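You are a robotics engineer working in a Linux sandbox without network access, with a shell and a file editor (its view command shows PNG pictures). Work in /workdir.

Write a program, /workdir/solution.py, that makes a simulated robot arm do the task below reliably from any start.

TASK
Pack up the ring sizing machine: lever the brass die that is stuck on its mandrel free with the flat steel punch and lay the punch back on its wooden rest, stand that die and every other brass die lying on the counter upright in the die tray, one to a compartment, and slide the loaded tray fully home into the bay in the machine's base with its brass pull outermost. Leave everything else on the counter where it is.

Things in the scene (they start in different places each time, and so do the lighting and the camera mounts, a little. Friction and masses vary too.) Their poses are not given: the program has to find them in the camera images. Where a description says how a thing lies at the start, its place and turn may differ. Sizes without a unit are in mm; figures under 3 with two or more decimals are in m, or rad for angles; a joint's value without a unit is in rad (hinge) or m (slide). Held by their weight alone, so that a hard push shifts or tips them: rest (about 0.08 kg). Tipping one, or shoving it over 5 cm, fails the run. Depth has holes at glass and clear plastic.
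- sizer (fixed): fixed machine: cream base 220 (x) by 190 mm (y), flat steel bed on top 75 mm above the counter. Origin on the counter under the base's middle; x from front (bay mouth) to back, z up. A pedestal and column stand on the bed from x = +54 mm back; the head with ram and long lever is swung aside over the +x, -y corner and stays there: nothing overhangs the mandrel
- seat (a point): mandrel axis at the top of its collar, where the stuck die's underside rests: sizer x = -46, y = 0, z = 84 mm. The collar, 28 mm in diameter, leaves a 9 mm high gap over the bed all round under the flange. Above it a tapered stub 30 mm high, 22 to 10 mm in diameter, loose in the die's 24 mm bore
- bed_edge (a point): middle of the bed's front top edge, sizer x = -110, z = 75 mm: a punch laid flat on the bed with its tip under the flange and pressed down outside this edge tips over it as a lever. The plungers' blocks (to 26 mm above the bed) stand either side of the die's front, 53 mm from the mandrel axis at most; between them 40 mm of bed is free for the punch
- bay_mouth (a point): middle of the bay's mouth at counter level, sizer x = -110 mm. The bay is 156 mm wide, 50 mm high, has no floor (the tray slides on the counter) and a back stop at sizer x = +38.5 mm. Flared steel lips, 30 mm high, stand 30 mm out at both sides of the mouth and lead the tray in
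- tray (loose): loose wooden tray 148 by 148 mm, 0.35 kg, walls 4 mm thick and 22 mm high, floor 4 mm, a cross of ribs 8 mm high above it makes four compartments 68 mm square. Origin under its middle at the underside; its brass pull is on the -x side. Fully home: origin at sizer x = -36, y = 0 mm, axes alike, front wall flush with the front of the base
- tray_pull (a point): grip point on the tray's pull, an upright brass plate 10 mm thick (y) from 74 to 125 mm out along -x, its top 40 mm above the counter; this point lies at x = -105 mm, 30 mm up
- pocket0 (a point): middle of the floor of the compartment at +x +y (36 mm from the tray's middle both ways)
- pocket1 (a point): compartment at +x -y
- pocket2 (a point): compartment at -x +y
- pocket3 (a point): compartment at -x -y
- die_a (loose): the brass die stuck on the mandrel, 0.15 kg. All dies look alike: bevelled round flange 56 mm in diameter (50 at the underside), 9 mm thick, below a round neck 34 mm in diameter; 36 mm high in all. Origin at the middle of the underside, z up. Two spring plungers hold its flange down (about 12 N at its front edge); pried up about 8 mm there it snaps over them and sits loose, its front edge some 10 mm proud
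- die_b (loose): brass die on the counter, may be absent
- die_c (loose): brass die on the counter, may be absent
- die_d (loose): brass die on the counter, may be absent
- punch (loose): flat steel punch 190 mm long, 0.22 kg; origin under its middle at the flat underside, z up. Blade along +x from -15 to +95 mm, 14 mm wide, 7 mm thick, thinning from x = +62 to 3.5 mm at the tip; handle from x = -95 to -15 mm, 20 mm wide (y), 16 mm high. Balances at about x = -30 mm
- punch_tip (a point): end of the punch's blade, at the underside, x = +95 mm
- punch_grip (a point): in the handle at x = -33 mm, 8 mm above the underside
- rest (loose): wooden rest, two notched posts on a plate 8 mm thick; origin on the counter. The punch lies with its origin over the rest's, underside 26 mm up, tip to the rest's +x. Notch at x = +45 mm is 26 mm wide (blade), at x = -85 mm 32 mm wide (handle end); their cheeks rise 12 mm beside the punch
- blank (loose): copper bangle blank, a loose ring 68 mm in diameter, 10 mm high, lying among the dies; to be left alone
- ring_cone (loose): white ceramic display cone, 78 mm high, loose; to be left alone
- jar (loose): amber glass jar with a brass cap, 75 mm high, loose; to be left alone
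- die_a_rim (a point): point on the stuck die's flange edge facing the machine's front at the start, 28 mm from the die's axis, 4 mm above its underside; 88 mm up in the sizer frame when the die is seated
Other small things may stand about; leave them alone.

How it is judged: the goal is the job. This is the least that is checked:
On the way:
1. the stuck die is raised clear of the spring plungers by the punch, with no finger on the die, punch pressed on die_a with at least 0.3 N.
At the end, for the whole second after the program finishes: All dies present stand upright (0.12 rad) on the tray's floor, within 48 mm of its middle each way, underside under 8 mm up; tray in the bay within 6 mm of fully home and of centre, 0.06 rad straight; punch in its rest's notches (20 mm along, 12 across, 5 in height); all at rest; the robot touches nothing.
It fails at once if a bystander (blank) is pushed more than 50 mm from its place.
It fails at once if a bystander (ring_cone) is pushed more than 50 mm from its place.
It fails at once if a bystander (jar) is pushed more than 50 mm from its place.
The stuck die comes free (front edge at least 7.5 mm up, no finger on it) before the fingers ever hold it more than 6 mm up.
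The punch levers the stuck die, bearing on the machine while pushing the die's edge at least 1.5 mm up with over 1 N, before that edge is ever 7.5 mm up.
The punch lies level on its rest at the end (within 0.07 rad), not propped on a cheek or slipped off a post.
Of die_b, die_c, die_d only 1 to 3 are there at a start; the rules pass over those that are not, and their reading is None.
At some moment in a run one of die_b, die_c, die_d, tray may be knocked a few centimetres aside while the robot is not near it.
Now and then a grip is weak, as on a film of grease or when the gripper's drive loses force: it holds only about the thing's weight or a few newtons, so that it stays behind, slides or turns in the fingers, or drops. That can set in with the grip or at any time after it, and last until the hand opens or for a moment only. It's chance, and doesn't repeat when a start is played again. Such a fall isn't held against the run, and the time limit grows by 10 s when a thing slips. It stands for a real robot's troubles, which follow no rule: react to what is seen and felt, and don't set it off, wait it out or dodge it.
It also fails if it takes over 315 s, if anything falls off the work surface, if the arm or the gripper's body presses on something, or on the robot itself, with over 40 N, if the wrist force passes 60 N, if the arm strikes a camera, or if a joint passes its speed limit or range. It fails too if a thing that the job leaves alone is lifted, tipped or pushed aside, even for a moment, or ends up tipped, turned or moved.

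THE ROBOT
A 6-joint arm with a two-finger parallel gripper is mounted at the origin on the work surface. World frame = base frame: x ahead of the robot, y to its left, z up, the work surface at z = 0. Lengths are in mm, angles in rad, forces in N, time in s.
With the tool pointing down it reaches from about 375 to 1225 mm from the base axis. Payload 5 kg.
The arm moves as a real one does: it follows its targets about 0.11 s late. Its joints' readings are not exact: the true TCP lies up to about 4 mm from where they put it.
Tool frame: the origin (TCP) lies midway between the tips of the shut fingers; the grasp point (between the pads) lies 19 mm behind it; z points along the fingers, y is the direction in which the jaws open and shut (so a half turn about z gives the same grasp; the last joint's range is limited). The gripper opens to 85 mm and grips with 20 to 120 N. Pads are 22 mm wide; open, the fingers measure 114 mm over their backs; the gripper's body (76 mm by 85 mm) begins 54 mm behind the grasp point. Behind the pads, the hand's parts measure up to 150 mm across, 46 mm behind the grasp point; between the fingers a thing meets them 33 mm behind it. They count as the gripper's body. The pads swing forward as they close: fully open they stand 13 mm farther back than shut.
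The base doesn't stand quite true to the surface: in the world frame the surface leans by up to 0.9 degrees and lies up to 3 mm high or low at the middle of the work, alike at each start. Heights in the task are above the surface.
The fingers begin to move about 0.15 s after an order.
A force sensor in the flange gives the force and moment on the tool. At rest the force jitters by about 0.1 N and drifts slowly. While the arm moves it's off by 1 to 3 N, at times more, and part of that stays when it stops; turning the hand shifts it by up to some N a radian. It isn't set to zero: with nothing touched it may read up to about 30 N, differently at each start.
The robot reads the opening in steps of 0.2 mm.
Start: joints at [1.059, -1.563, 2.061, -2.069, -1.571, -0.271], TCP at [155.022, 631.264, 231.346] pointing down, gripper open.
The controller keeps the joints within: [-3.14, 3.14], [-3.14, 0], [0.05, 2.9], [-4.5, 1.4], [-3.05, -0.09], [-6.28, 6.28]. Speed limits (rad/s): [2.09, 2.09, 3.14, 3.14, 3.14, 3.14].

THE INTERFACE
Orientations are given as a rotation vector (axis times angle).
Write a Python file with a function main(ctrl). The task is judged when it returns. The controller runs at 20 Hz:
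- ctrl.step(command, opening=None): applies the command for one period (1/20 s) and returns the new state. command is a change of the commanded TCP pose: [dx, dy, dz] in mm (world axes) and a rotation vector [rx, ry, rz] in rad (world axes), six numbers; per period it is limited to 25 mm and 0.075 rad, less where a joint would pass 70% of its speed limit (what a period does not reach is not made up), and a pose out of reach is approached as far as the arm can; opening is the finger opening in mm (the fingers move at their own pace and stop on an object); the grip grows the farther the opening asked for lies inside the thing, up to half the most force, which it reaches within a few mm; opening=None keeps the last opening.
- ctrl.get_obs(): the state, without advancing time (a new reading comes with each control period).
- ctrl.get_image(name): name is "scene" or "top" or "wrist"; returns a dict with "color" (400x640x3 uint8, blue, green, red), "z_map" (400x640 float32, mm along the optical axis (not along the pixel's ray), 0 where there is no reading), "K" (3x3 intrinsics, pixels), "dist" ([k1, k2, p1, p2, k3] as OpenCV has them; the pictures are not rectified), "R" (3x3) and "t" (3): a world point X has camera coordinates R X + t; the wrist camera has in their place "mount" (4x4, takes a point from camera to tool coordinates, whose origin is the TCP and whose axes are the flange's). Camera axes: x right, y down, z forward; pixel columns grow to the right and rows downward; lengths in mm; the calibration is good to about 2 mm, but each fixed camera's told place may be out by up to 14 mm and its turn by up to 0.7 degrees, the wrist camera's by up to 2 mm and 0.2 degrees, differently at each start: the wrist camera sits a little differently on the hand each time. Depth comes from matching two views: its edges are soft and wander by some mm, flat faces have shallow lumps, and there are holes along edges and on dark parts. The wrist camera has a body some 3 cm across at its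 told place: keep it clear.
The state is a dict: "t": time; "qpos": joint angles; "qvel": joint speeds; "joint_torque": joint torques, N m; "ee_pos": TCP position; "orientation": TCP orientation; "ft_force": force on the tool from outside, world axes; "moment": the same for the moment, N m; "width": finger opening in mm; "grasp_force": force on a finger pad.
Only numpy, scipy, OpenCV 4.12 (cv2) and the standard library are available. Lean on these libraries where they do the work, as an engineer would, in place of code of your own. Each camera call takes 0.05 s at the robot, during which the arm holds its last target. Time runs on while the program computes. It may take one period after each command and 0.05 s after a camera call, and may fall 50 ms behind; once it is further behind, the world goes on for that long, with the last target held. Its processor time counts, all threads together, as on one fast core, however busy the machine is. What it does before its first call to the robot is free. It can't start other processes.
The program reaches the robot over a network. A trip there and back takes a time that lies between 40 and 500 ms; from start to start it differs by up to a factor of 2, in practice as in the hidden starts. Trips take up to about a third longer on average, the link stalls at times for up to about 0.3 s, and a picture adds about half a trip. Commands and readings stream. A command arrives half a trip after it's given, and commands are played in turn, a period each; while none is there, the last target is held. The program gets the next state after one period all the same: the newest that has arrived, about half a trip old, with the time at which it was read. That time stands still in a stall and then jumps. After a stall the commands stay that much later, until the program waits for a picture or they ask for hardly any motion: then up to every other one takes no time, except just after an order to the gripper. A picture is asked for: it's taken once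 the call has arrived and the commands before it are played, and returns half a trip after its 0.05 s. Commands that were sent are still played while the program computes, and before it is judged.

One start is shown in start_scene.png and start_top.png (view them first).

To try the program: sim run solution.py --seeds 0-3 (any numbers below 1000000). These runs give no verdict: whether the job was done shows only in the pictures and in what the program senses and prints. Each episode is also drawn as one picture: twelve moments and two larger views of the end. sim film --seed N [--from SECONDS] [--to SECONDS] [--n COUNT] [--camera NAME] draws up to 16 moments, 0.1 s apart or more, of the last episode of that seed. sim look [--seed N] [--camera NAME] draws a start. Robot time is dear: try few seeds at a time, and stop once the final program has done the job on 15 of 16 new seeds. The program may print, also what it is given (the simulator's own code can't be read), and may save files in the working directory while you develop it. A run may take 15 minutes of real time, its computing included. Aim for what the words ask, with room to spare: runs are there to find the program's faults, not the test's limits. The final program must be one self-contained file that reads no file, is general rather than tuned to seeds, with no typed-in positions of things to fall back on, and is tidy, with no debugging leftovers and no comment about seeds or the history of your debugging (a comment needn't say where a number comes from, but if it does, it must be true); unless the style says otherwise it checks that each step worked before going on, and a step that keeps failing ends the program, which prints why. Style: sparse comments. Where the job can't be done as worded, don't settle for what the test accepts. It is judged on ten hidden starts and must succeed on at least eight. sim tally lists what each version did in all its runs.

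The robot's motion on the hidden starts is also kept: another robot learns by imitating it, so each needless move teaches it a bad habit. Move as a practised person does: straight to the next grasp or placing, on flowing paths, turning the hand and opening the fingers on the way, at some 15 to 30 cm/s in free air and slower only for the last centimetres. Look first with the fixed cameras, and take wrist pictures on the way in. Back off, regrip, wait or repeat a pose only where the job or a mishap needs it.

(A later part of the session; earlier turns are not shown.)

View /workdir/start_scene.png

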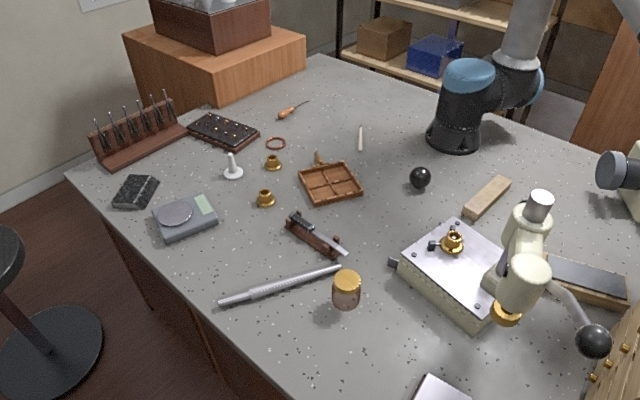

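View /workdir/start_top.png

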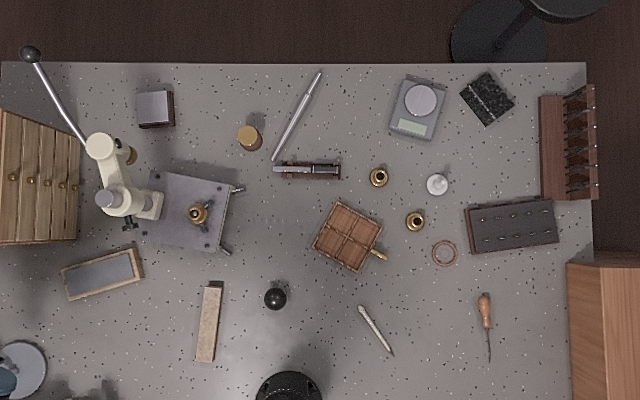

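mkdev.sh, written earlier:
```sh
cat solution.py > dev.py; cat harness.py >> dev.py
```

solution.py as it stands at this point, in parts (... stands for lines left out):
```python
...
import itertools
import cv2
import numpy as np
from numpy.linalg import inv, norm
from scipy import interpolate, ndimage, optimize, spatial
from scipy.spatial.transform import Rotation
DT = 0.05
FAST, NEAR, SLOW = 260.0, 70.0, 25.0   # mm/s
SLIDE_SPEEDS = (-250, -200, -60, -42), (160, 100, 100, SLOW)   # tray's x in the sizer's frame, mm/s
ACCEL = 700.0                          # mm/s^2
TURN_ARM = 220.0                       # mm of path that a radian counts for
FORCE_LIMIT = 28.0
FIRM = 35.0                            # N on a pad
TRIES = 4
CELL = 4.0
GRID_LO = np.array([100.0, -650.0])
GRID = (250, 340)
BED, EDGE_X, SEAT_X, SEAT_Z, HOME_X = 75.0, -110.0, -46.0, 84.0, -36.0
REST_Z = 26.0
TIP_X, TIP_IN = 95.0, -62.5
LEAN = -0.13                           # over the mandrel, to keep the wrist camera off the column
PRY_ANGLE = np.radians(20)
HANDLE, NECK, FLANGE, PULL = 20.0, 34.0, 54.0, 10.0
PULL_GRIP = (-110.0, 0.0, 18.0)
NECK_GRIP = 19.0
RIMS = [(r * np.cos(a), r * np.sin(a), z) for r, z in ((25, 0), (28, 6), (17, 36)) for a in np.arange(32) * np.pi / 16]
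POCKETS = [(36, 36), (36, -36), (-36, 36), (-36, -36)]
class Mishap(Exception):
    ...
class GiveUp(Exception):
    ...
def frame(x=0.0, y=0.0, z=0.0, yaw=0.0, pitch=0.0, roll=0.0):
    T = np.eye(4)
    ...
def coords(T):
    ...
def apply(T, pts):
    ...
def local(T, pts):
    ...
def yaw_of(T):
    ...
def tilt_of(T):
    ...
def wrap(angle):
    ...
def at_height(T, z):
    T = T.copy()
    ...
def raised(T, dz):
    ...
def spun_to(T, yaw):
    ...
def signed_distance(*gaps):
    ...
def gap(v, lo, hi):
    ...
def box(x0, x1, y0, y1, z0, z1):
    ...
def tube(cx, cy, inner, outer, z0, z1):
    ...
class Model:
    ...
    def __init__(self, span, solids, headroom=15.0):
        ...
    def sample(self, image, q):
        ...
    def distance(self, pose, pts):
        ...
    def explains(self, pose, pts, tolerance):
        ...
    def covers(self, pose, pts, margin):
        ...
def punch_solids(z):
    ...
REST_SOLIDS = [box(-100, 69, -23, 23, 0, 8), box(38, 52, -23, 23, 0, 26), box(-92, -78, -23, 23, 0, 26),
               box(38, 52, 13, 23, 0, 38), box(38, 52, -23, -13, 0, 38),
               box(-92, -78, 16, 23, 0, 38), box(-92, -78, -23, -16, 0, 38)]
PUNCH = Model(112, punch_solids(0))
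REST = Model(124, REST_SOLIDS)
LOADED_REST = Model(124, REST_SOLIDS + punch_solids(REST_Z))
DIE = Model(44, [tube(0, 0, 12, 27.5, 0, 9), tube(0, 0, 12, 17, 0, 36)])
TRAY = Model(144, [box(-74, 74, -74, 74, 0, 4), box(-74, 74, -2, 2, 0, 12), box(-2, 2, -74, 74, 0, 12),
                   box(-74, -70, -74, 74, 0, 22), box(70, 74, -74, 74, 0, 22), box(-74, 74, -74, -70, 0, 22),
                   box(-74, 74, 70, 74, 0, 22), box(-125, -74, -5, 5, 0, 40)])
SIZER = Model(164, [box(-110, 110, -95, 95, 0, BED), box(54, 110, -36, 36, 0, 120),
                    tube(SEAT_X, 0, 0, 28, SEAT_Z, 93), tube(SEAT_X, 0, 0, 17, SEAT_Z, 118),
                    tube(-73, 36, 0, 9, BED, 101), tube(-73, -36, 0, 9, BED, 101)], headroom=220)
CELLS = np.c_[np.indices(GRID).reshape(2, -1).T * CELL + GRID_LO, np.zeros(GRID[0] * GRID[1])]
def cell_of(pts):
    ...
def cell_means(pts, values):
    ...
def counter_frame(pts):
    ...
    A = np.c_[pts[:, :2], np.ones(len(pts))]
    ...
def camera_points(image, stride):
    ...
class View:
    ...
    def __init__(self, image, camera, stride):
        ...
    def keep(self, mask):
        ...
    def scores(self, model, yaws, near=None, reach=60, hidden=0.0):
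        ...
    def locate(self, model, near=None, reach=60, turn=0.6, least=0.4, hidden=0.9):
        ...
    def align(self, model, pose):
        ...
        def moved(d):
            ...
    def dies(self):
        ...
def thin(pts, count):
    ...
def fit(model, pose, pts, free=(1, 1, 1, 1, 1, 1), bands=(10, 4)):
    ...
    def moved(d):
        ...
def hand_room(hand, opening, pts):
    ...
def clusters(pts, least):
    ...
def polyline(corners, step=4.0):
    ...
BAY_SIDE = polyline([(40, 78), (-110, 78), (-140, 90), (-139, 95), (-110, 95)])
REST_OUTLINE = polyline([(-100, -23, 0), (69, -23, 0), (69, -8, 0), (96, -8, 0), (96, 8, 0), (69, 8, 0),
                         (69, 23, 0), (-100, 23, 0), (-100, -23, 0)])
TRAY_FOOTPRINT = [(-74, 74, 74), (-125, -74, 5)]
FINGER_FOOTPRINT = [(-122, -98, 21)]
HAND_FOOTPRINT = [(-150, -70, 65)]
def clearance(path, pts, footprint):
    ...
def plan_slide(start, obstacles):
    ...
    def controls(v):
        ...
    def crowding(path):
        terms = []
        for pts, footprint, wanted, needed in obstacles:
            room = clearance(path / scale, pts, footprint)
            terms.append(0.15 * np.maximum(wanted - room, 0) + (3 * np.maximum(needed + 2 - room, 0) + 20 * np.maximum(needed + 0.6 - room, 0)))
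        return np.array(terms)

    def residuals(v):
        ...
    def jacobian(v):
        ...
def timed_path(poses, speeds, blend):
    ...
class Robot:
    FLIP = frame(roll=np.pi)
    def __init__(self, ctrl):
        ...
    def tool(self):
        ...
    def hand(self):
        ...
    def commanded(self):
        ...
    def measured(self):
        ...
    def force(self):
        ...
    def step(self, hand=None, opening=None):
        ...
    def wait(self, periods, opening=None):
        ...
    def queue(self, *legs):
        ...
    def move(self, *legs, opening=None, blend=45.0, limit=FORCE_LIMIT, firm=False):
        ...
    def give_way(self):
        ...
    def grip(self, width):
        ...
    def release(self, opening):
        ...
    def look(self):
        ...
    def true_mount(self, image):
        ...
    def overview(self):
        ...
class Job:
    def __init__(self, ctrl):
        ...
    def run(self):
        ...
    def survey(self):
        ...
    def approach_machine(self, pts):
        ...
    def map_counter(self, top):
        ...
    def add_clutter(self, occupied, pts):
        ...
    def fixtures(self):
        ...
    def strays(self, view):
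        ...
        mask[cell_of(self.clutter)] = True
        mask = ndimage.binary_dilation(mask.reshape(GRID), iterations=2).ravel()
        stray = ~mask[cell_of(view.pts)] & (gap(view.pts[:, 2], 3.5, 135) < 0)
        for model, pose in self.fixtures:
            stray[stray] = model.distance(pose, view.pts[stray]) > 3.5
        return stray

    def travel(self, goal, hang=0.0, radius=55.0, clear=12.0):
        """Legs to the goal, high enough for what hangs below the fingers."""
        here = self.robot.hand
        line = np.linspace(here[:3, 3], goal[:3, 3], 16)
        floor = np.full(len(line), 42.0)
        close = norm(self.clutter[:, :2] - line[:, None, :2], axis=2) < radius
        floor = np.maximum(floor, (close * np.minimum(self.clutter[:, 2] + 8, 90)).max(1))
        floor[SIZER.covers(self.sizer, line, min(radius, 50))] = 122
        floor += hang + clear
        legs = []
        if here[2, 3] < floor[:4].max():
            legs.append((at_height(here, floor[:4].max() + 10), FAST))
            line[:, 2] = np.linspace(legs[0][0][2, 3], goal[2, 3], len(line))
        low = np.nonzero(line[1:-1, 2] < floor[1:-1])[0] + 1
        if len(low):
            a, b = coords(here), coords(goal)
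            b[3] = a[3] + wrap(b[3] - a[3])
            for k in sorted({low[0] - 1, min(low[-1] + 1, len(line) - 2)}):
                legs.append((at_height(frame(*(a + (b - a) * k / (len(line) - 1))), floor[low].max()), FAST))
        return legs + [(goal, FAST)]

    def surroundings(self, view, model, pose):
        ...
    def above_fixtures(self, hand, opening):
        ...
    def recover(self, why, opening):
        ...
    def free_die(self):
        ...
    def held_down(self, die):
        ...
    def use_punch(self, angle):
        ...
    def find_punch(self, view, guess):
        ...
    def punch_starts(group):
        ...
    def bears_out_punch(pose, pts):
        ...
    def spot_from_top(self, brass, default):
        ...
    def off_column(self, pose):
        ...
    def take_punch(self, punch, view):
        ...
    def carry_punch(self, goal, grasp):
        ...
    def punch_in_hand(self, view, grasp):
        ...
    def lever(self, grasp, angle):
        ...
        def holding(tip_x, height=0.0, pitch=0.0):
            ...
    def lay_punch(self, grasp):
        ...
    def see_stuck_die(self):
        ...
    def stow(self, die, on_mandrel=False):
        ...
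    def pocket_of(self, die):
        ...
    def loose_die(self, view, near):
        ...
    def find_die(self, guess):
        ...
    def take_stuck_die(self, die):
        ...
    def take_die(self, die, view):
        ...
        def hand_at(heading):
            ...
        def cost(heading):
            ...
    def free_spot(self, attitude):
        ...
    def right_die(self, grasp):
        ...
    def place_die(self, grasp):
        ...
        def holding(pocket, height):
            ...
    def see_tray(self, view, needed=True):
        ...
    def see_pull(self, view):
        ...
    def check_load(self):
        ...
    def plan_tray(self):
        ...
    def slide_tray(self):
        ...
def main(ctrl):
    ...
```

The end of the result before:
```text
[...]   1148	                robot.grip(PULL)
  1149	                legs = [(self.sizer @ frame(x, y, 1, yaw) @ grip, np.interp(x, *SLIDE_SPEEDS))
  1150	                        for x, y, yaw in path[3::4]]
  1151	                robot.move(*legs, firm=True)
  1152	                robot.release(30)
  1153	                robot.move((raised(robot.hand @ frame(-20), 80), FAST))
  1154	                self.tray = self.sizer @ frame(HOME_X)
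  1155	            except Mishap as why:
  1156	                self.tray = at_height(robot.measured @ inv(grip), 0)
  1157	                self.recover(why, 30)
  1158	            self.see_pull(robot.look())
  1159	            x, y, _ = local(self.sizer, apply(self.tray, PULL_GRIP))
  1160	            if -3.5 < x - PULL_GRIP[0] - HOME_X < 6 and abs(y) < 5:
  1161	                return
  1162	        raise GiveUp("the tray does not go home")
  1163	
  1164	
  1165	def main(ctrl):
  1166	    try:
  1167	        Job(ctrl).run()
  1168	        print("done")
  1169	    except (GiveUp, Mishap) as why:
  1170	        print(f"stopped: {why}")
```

```bash
cd /workdir && sed -n 822,915p solution.py; awk 'length>120{print FILENAME": "FNR}' solution.py; cat mkdev.sh; cat harness.py; sim tally | tail -40
```

```text
            depth = local(hand, point)[2]
            if depth > -3.5 and hand_room(hand, opening, around) > 1:
                options.append((min(depth, 6) + depth / 4 + x / 5 + opening / 3, hand, opening))
        if not options:
            raise GiveUp("the punch lies where the fingers cannot get at it")
        _, hand, opening = max(options, key=lambda option: option[0])
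        far = norm(hand[:2, 3] - robot.hand[:2, 3]) > 40 or abs(wrap(yaw - yaw_of(robot.hand))) > 0.4
        legs = self.travel(hand @ frame(z=75)) if far else []
        robot.move(*legs, (hand @ frame(z=35), FAST), (hand @ frame(z=12), FAST), (hand, NEAR), opening=opening)
        robot.grip(HANDLE)
        x, y, z = local(self.sizer, apply(punch, [TIP_X, 0, 0]))
        if np.hypot(x - SEAT_X, y) < 34 and z < SEAT_Z + 12:
            robot.queue((hand @ frame(-28), NEAR))
        elif x > EDGE_X - 10 and abs(y) < 78 and z < 50:
            robot.queue((raised(hand, 3) @ frame(EDGE_X - 15 - x), NEAR))
        return inv(hand) @ punch

    def carry_punch(self, goal, grasp):
        """Legs that take the punch over the plungers and whatever stands on the counter."""
        here = self.robot.hand
        cruise = 113 - grasp[2, 3] + 30 * (abs(wrap(yaw_of(goal) - yaw_of(here))) > 0.6)
        legs = [(at_height(here, cruise), FAST)] if here[2, 3] < cruise - 12 else []
        if goal[2, 3] < cruise - 12:
            legs.append((at_height(goal, cruise), FAST))
        return legs + [(goal, FAST)]

    def punch_in_hand(self, view, grasp):
        """The punch's pose in the hand; the jaws leave it free only to slide and to pitch."""
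        hand = self.robot.measured
        pts = view.pts[view.steady & (abs(local(hand, view.pts)[:, 1]) < 12) & (view.pts[:, 2] > 44) & ~view.warm]
        pts = pts[SIZER.distance(self.sizer, pts) > 3]
        x, _, z, _, pitch, _ = coords(grasp)
        best, most = None, 0
        for dx, dz, turn in itertools.product((0, 22, -22), (0, 12, -10), (0, 0.2, -0.2, 0.4, -0.4)):
            start = hand @ frame(0, 0, dz + 17, 0, turn) @ frame(x + dx, 0, z - 17, 0, pitch)
            pose, count = fit(PUNCH, start, pts, free=(1, 0, 1, 0, 1, 0))
            if count > most:
                best, most = pose, count
            if most >= 0.93 * len(pts):
                break
        if most < 150 or self.robot.state["width"] < HANDLE - 5:
            raise Mishap("the punch is not in the hand")
        return inv(hand) @ best

    def lever(self, grasp, angle):
        """Slide the tip under the flange and tip the punch over the bed's edge."""
        robot = self.robot

        def holding(tip_x, height=0.0, pitch=0.0):
            edge = self.sizer @ frame(EDGE_X, 0, BED + height, 0, -pitch)
            return edge @ frame(tip_x - EDGE_X - TIP_X) @ inv(grasp)

        over = holding(-104, 32)
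        robot.move(*self.carry_punch(over, grasp), blend=30)
        grasp = self.punch_in_hand(robot.look(), grasp)
        robot.move((holding(-92, 6), 120), (holding(-80, 1.5), NEAR), (holding(TIP_IN, 1.2), 40), blend=8, limit=15)
        reach = TIP_IN - EDGE_X
        arc = [holding(EDGE_X + (reach + 3.5 * np.sin(a)) / np.cos(a), -1.2, a) for a in np.linspace(0.06, angle, 8)]
        robot.move(*[(T, 60) for T in arc], limit=40)
        robot.wait(2)
        if robot.weak_for > 3:
            punch = robot.commanded @ self.punch_in_hand(robot.look(), grasp)
            if tilt_of(punch) < angle - 0.07:
                # The die is still down, so its flange holds the punch while the hand takes a new grip.
                robot.move((holding(TIP_IN, 0, 0.11), 100), limit=40)
                raise Mishap("the grip is too weak to lever with")
        robot.queue((holding(TIP_IN - 4, 0.5, 0.12), 140), (holding(-86, 3, 0.06), 140), (holding(-104, 30), FAST))
        return grasp

    def lay_punch(self, grasp):
        robot = self.robot
        over = self.rest @ frame(z=REST_Z + 50) @ inv(grasp)
        robot.move(*self.carry_punch(over, grasp), blend=30)
        view = robot.look()
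        grasp = self.punch_in_hand(view, grasp)
        view.keep(PUNCH.distance(robot.measured @ grasp, view.pts) > 4)
        rest = view.locate(REST, self.rest, reach=35, turn=0.3, least=0.3)
        if rest is None:
            raise GiveUp("the punch's rest cannot be found")
        self.rest = rest
        hand = self.rest @ frame(z=REST_Z + 0.5) @ inv(grasp)
        hand = self.above_fixtures(hand, 34)
        robot.move((raised(hand, 18), 150), (raised(hand, 5), NEAR), (hand, SLOW), blend=8, limit=12)
        robot.release(34)
        robot.move((raised(hand, 80), FAST), opening=44)

    # -- the dies

    def see_stuck_die(self):
        """The pose of the die on the mandrel, or None if it has come off."""
        robot = self.robot
        robot.move(*self.travel(self.sizer @ frame(SEAT_X - 20, 0, 165, 0, LEAN)), opening=56)
        view = robot.look()
        die, count = fit(DIE, self.sizer @ frame(SEAT_X, 0, SEAT_Z + 3, 0, 0.12), view.pts[view.brass])
solution.py: 371
cat solution.py > dev.py; cat harness.py >> dev.py

import pickle, os, time
_main=main
class Spy:
    def __init__(s,c): s.c=c; s.log=[]; s.pics=[]; s.marks=[]; s.last=None; s.fault=None
    def get_obs(s): s.last=s.c.get_obs(); return s.last
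    def step(s,cmd,opening=None):
        f=s.fault
        if f and f.get('n') is not None:
            if opening is not None: s.want=opening
            f['n']+=1; k=f['n']-f['delay']
            if k==0: print('INJECT',f['fn'],f['mode'],round(s.last['t'],1),s.last['ee_pos'].round()); f['w']=s.last['width']
            if k>=0:
                if opening is not None and opening>f['w']+4: s.fault=None
                elif k>=f['len']: opening=s.want; s.fault=None
                else: opening=f['w']+(7 if f['mode']=='drop' else f['dw'])
        elif opening is not None: s.want=opening
        s.last=s.c.step(cmd,opening); s.log.append((np.array(cmd),opening,s.last)); return s.last
    def get_image(s,n):
        im=s.c.get_image(n); s.pics.append((n,im,s.c.get_obs())); return im
def fmt(T):
    if isinstance(T,np.ndarray) and T.shape==(4,4):
        c=coords(T); c[3:]=np.degrees(c[3:]); return ' '.join(f'{v:.1f}' for v in c)
    return ''
def trace(cls,name):
    f=getattr(cls,name)
    def g(self,*a,**k):
        n=len(SPY.log); t=SPY.last['t']
        F=SPY.fault
        if F and F['fn']==name and F.get('n') is None:
            F['skip']-=1
            if F['skip']<0: F['n']=0
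        r=f(self,*a,**k); SPY.marks.append((name,n,len(SPY.log)))
        F=np.array([l[2]['ft_force'] for l in SPY.log[n:]]); pk=f'F{norm(F-F[0],axis=1).max():.0f}' if len(F) else ''
        x=r[0] if isinstance(r,tuple) else r
        if name in("see_pull","check_load"): x=inv(self.sizer)@self.tray
        if name=='see_stuck_die': x=inv(self.sizer)@x
        if name=='find_punch': x=inv(self.rest)@x
        if name=='survey': x=self.sizer; pk+=f' dies {len(self.dies)} shift {self.shift.round(1)}'
        if name=='grip': pk+=f" w{SPY.last['width']:.1f} g{SPY.last['grasp_force']:.0f}"
        print(f"{t:.1f}-{SPY.last['t']:.1f} {name} [{fmt(x)}] {pk} p{len(SPY.pics)}")
        return r
    setattr(cls,name,g)
for n in 'survey find_punch take_punch punch_in_hand lever lay_punch see_stuck_die find_die place_die see_pull check_load slide_tray right_die take_die'.split(): trace(Job,n)
def main(ctrl):
    global SPY
    SPY=Spy(ctrl)
    if os.path.exists('/workdir/inject.txt'):
        rng=np.random.default_rng(int(abs(ctrl.get_obs()['ft_force'][0])*1e6)); L=eval(open('/workdir/inject.txt').read())
        fn,skip,lo,hi,mode,ln,dw=L[rng.integers(len(L))]; SPY.fault=dict(fn=fn,skip=skip,delay=int(rng.integers(lo,hi)),mode=mode,len=ln,dw=dw)
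    try: _main(SPY)
    finally:
        i=0
        while os.path.exists(f'/workdir/data/r{i}.pkl'): i+=1
        pickle.dump((SPY.log,SPY.pics,SPY.marks),open(f'/workdir/data/r{i}.pkl','wb')); print('log',i)
versions 1-3: 42 runs
version 4, dev.py: 1 runs, on seeds 0; peak wrist force 29 N, highest fall 0 mm, largest shift of a thing to be left alone 0 mm
version 5, dev.py: 1 runs, on seeds 0; peak wrist force 21 N, highest fall 0 mm, largest shift of a thing to be left alone 0 mm
version 6, dev.py: 1 runs, on seeds 0; peak wrist force 10 N, highest fall 0 mm, largest shift of a thing to be left alone 0 mm
version 7, dev.py: 12 runs, on seeds 2-5,10-17; peak wrist force 64 N, highest fall 0 mm, largest shift of a thing to be left alone 0 mm
version 8, dev.py: 4 runs, on seeds 18-21; peak wrist force 10 N, highest fall 85 mm, largest shift of a thing to be left alone 0 mm
version 9, dev.py: 4 runs, on seeds 18-21; peak wrist force 38 N, highest fall 74 mm, largest shift of a thing to be left alone 0 mm
version 10, dev.py: 6 runs, on seeds 18-19,21-24; peak wrist force 43 N, highest fall 85 mm, largest shift of a thing to be left alone 0 mm
version 11, dev.py: 3 runs, on seeds 18,21-22; peak wrist force 8 N, highest fall 54 mm, largest shift of a thing to be left alone 0 mm
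version 12, dev.py: 8 runs, on seeds 24-31; peak wrist force 15 N, highest fall 47 mm, largest shift of a thing to be left alone 0 mm
version 13, dev.py: 6 runs, on seeds 26,31-35; peak wrist force 62 N, highest fall 84 mm, largest shift of a thing to be left alone 0 mm
version 14, dev.py: 9 runs, on seeds 31,37-44; peak wrist force 13 N, highest fall 14 mm, largest shift of a thing to be left alone 0 mm
version 15, dev.py: 10 runs, on seeds 45-50; peak wrist force 10 N, highest fall 12 mm, largest shift of a thing to be left alone 0 mm
The program as it stands hasn't run.
```

```bash
cd /workdir && python3 - <<'E'
s=open('solution.py').read()
s=s.replace("""            terms.append(0.15 * np.maximum(wanted - room, 0) + (3 * np.maximum(needed + 2 - room, 0) + 20 * np.maximum(needed + 0.6 - room, 0)))
""","""            ramps = (0.15, wanted), (3, needed + 2), (20, needed + 0.6)
            terms.append(sum(weight * np.maximum(onset - room, 0) for weight, onset in ramps))
""")
s=s.replace("def travel(self, goal, hang=0.0, radius=55.0, clear=12.0):","def travel(self, goal, hang=0.0):")
s=s.replace("axis=2) < radius\n","axis=2) < 55\n").replace("line, min(radius, 50))] = 122","line, 50)] = 122").replace("floor += hang + clear","floor += hang + 12")
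open('solution.py','w').write(s)
E
grep -n "radius\|travel(" solution.py | head -30; python3 -m pyflakes solution.py 2>&1 | head; sh mkdev.sh; sim run dev.py --seeds 9,4 2>&1 | tail -70
```

```text
660:    def travel(self, goal, hang=0.0):
722:        robot.move(*self.travel(self.rest @ frame(-33, 0, 105)), opening=50)
769:            robot.move(*self.travel(self.off_column(over)), opening=85)
830:        legs = self.travel(hand @ frame(z=75)) if far else []
914:        robot.move(*self.travel(self.sizer @ frame(SEAT_X - 20, 0, 165, 0, LEAN)), opening=56)
978:            robot.move(*self.travel(over), opening=56)
1022:        legs = self.travel(raised(hand, 60)) if norm(hand[:2, 3] - robot.hand[:2, 3]) > 45 else []
1051:        robot.move(*self.travel(raised(hand, 30), hang=35), (hand, NEAR), blend=20, limit=14)
1066:        robot.move(*self.travel(over, hang=NECK_GRIP + 3))
1112:        robot.move(*self.travel(self.tray @ frame(-75, 0, 115)), opening=36)
seed 9: ran (34.64 s, 1.99 s of it while the program computed)
  peaks (forces smoothed over 0.04 s; joint_speed as a share of its limit): {'wrist_N': 9.45, 'joint_speed': 0.3}
  printed:
    0.0-4.6 survey [586.7 267.6 0.0 88.7 0.0 0.0] F2 dies 1 shift [-12.6  -7.7   0. ] p2
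    6.3-6.3 find_punch [-0.5 0.1 26.0 -0.1 -0.1 -0.1]  p3
    6.3-7.7 take_punch [33.0 0.0 9.0 0.0 0.0 0.0] F3 p3
    9.2-9.2 punch_in_hand [32.9 0.0 8.6 0.0 -0.0 -0.0]  p4
    7.7-12.0 lever [32.9 0.0 8.6 0.0 -0.0 -0.0] F8 p4
    14.1-14.1 punch_in_hand [32.9 0.0 8.6 -0.0 -0.0 -0.0]  p5
    12.0-16.1 lay_punch [] F8 p5
    16.5-16.5 find_punch [-0.1 0.8 26.0 0.0 -0.1 -0.4]  p6
    16.5-18.3 see_stuck_die [-46.0 0.2 87.5 0.0 14.6 0.0] F2 p7
    19.5-24.1 place_die [] F9 p8
    24.1-26.3 find_die [399.0 -400.7 0.3 -0.0 0.2 0.1] F3 p9
    26.3-27.6 take_die [0.0 0.1 -19.0 -88.7 0.2 0.1] F8 p9
    27.6-31.0 place_die [] F11 p10
    31.0-32.8 check_load [-424.2 117.4 0.0 -40.9 0.0 0.0] F2 p11
    stopped: the punch's rest stands in the tray's way into the bay, and is not to be moved
    log 65
seed 4: ran (57.35 s, 2.23 s of it while the program computed)
  peaks (forces smoothed over 0.04 s; joint_speed as a share of its limit): {'wrist_N': 9.73, 'joint_speed': 0.27}
  printed:
    0.0-4.7 survey [636.2 233.5 0.0 85.1 0.0 0.0] F4 dies 3 shift [ 8.5 -4.9  0. ] p2
    6.8-6.8 find_punch [-1.0 -0.0 25.9 -0.8 -0.0 -0.4]  p3
    6.8-8.2 take_punch [33.0 0.0 9.0 0.0 0.0 0.0] F2 p3
    10.0-10.0 punch_in_hand [33.4 0.0 8.7 -0.0 -0.0 0.0]  p4
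    8.2-12.8 lever [33.4 0.0 8.7 -0.0 -0.0 0.0] F8 p4
    15.3-15.3 punch_in_hand [33.5 0.0 8.7 -0.0 -0.0 -0.0]  p5
    12.8-17.3 lay_punch [] F8 p5
    17.7-17.7 find_punch [-0.1 1.0 25.9 0.1 -0.1 -2.7]  p6
    17.7-19.8 see_stuck_die [-45.1 1.2 87.3 0.2 13.9 0.7] F3 p7
    21.1-25.1 place_die [] F7 p8
    25.1-26.8 find_die [551.4 -179.9 0.3 0.0 -0.2 -0.1] F2 p9
    26.8-28.3 take_die [-0.0 -0.1 -19.0 -85.2 -0.2 -0.1] F18 p9
    28.3-31.5 place_die [] F10 p10
    31.5-33.7 find_die [536.7 -301.6 0.3 -0.0 -0.1 0.4] F3 p11
    33.7-35.2 take_die [0.2 -0.0 -19.0 -85.2 -0.1 0.4] F8 p11
    35.2-39.2 place_die [] F10 p12
    39.2-42.0 find_die [431.7 -375.6 0.3 -0.0 0.1 0.1] F3 p13
    42.0-43.4 take_die [0.0 0.1 -19.0 -85.2 0.1 0.1] F16 p13
    43.4-47.5 place_die [] F11 p14
    47.5-49.2 check_load [-254.0 120.4 0.0 7.4 0.0 0.0] F2 p15
    55.9-55.9 see_pull [-35.6 3.1 0.0 1.8 0.0 0.0]  p16
    49.2-55.9 slide_tray [] F14 p16
    done
    log 66
seed 4 drawn, picture: /workdir/pics/film_109_4.png
seed 9 drawn, picture: /workdir/pics/film_109_9.png
2 run
```

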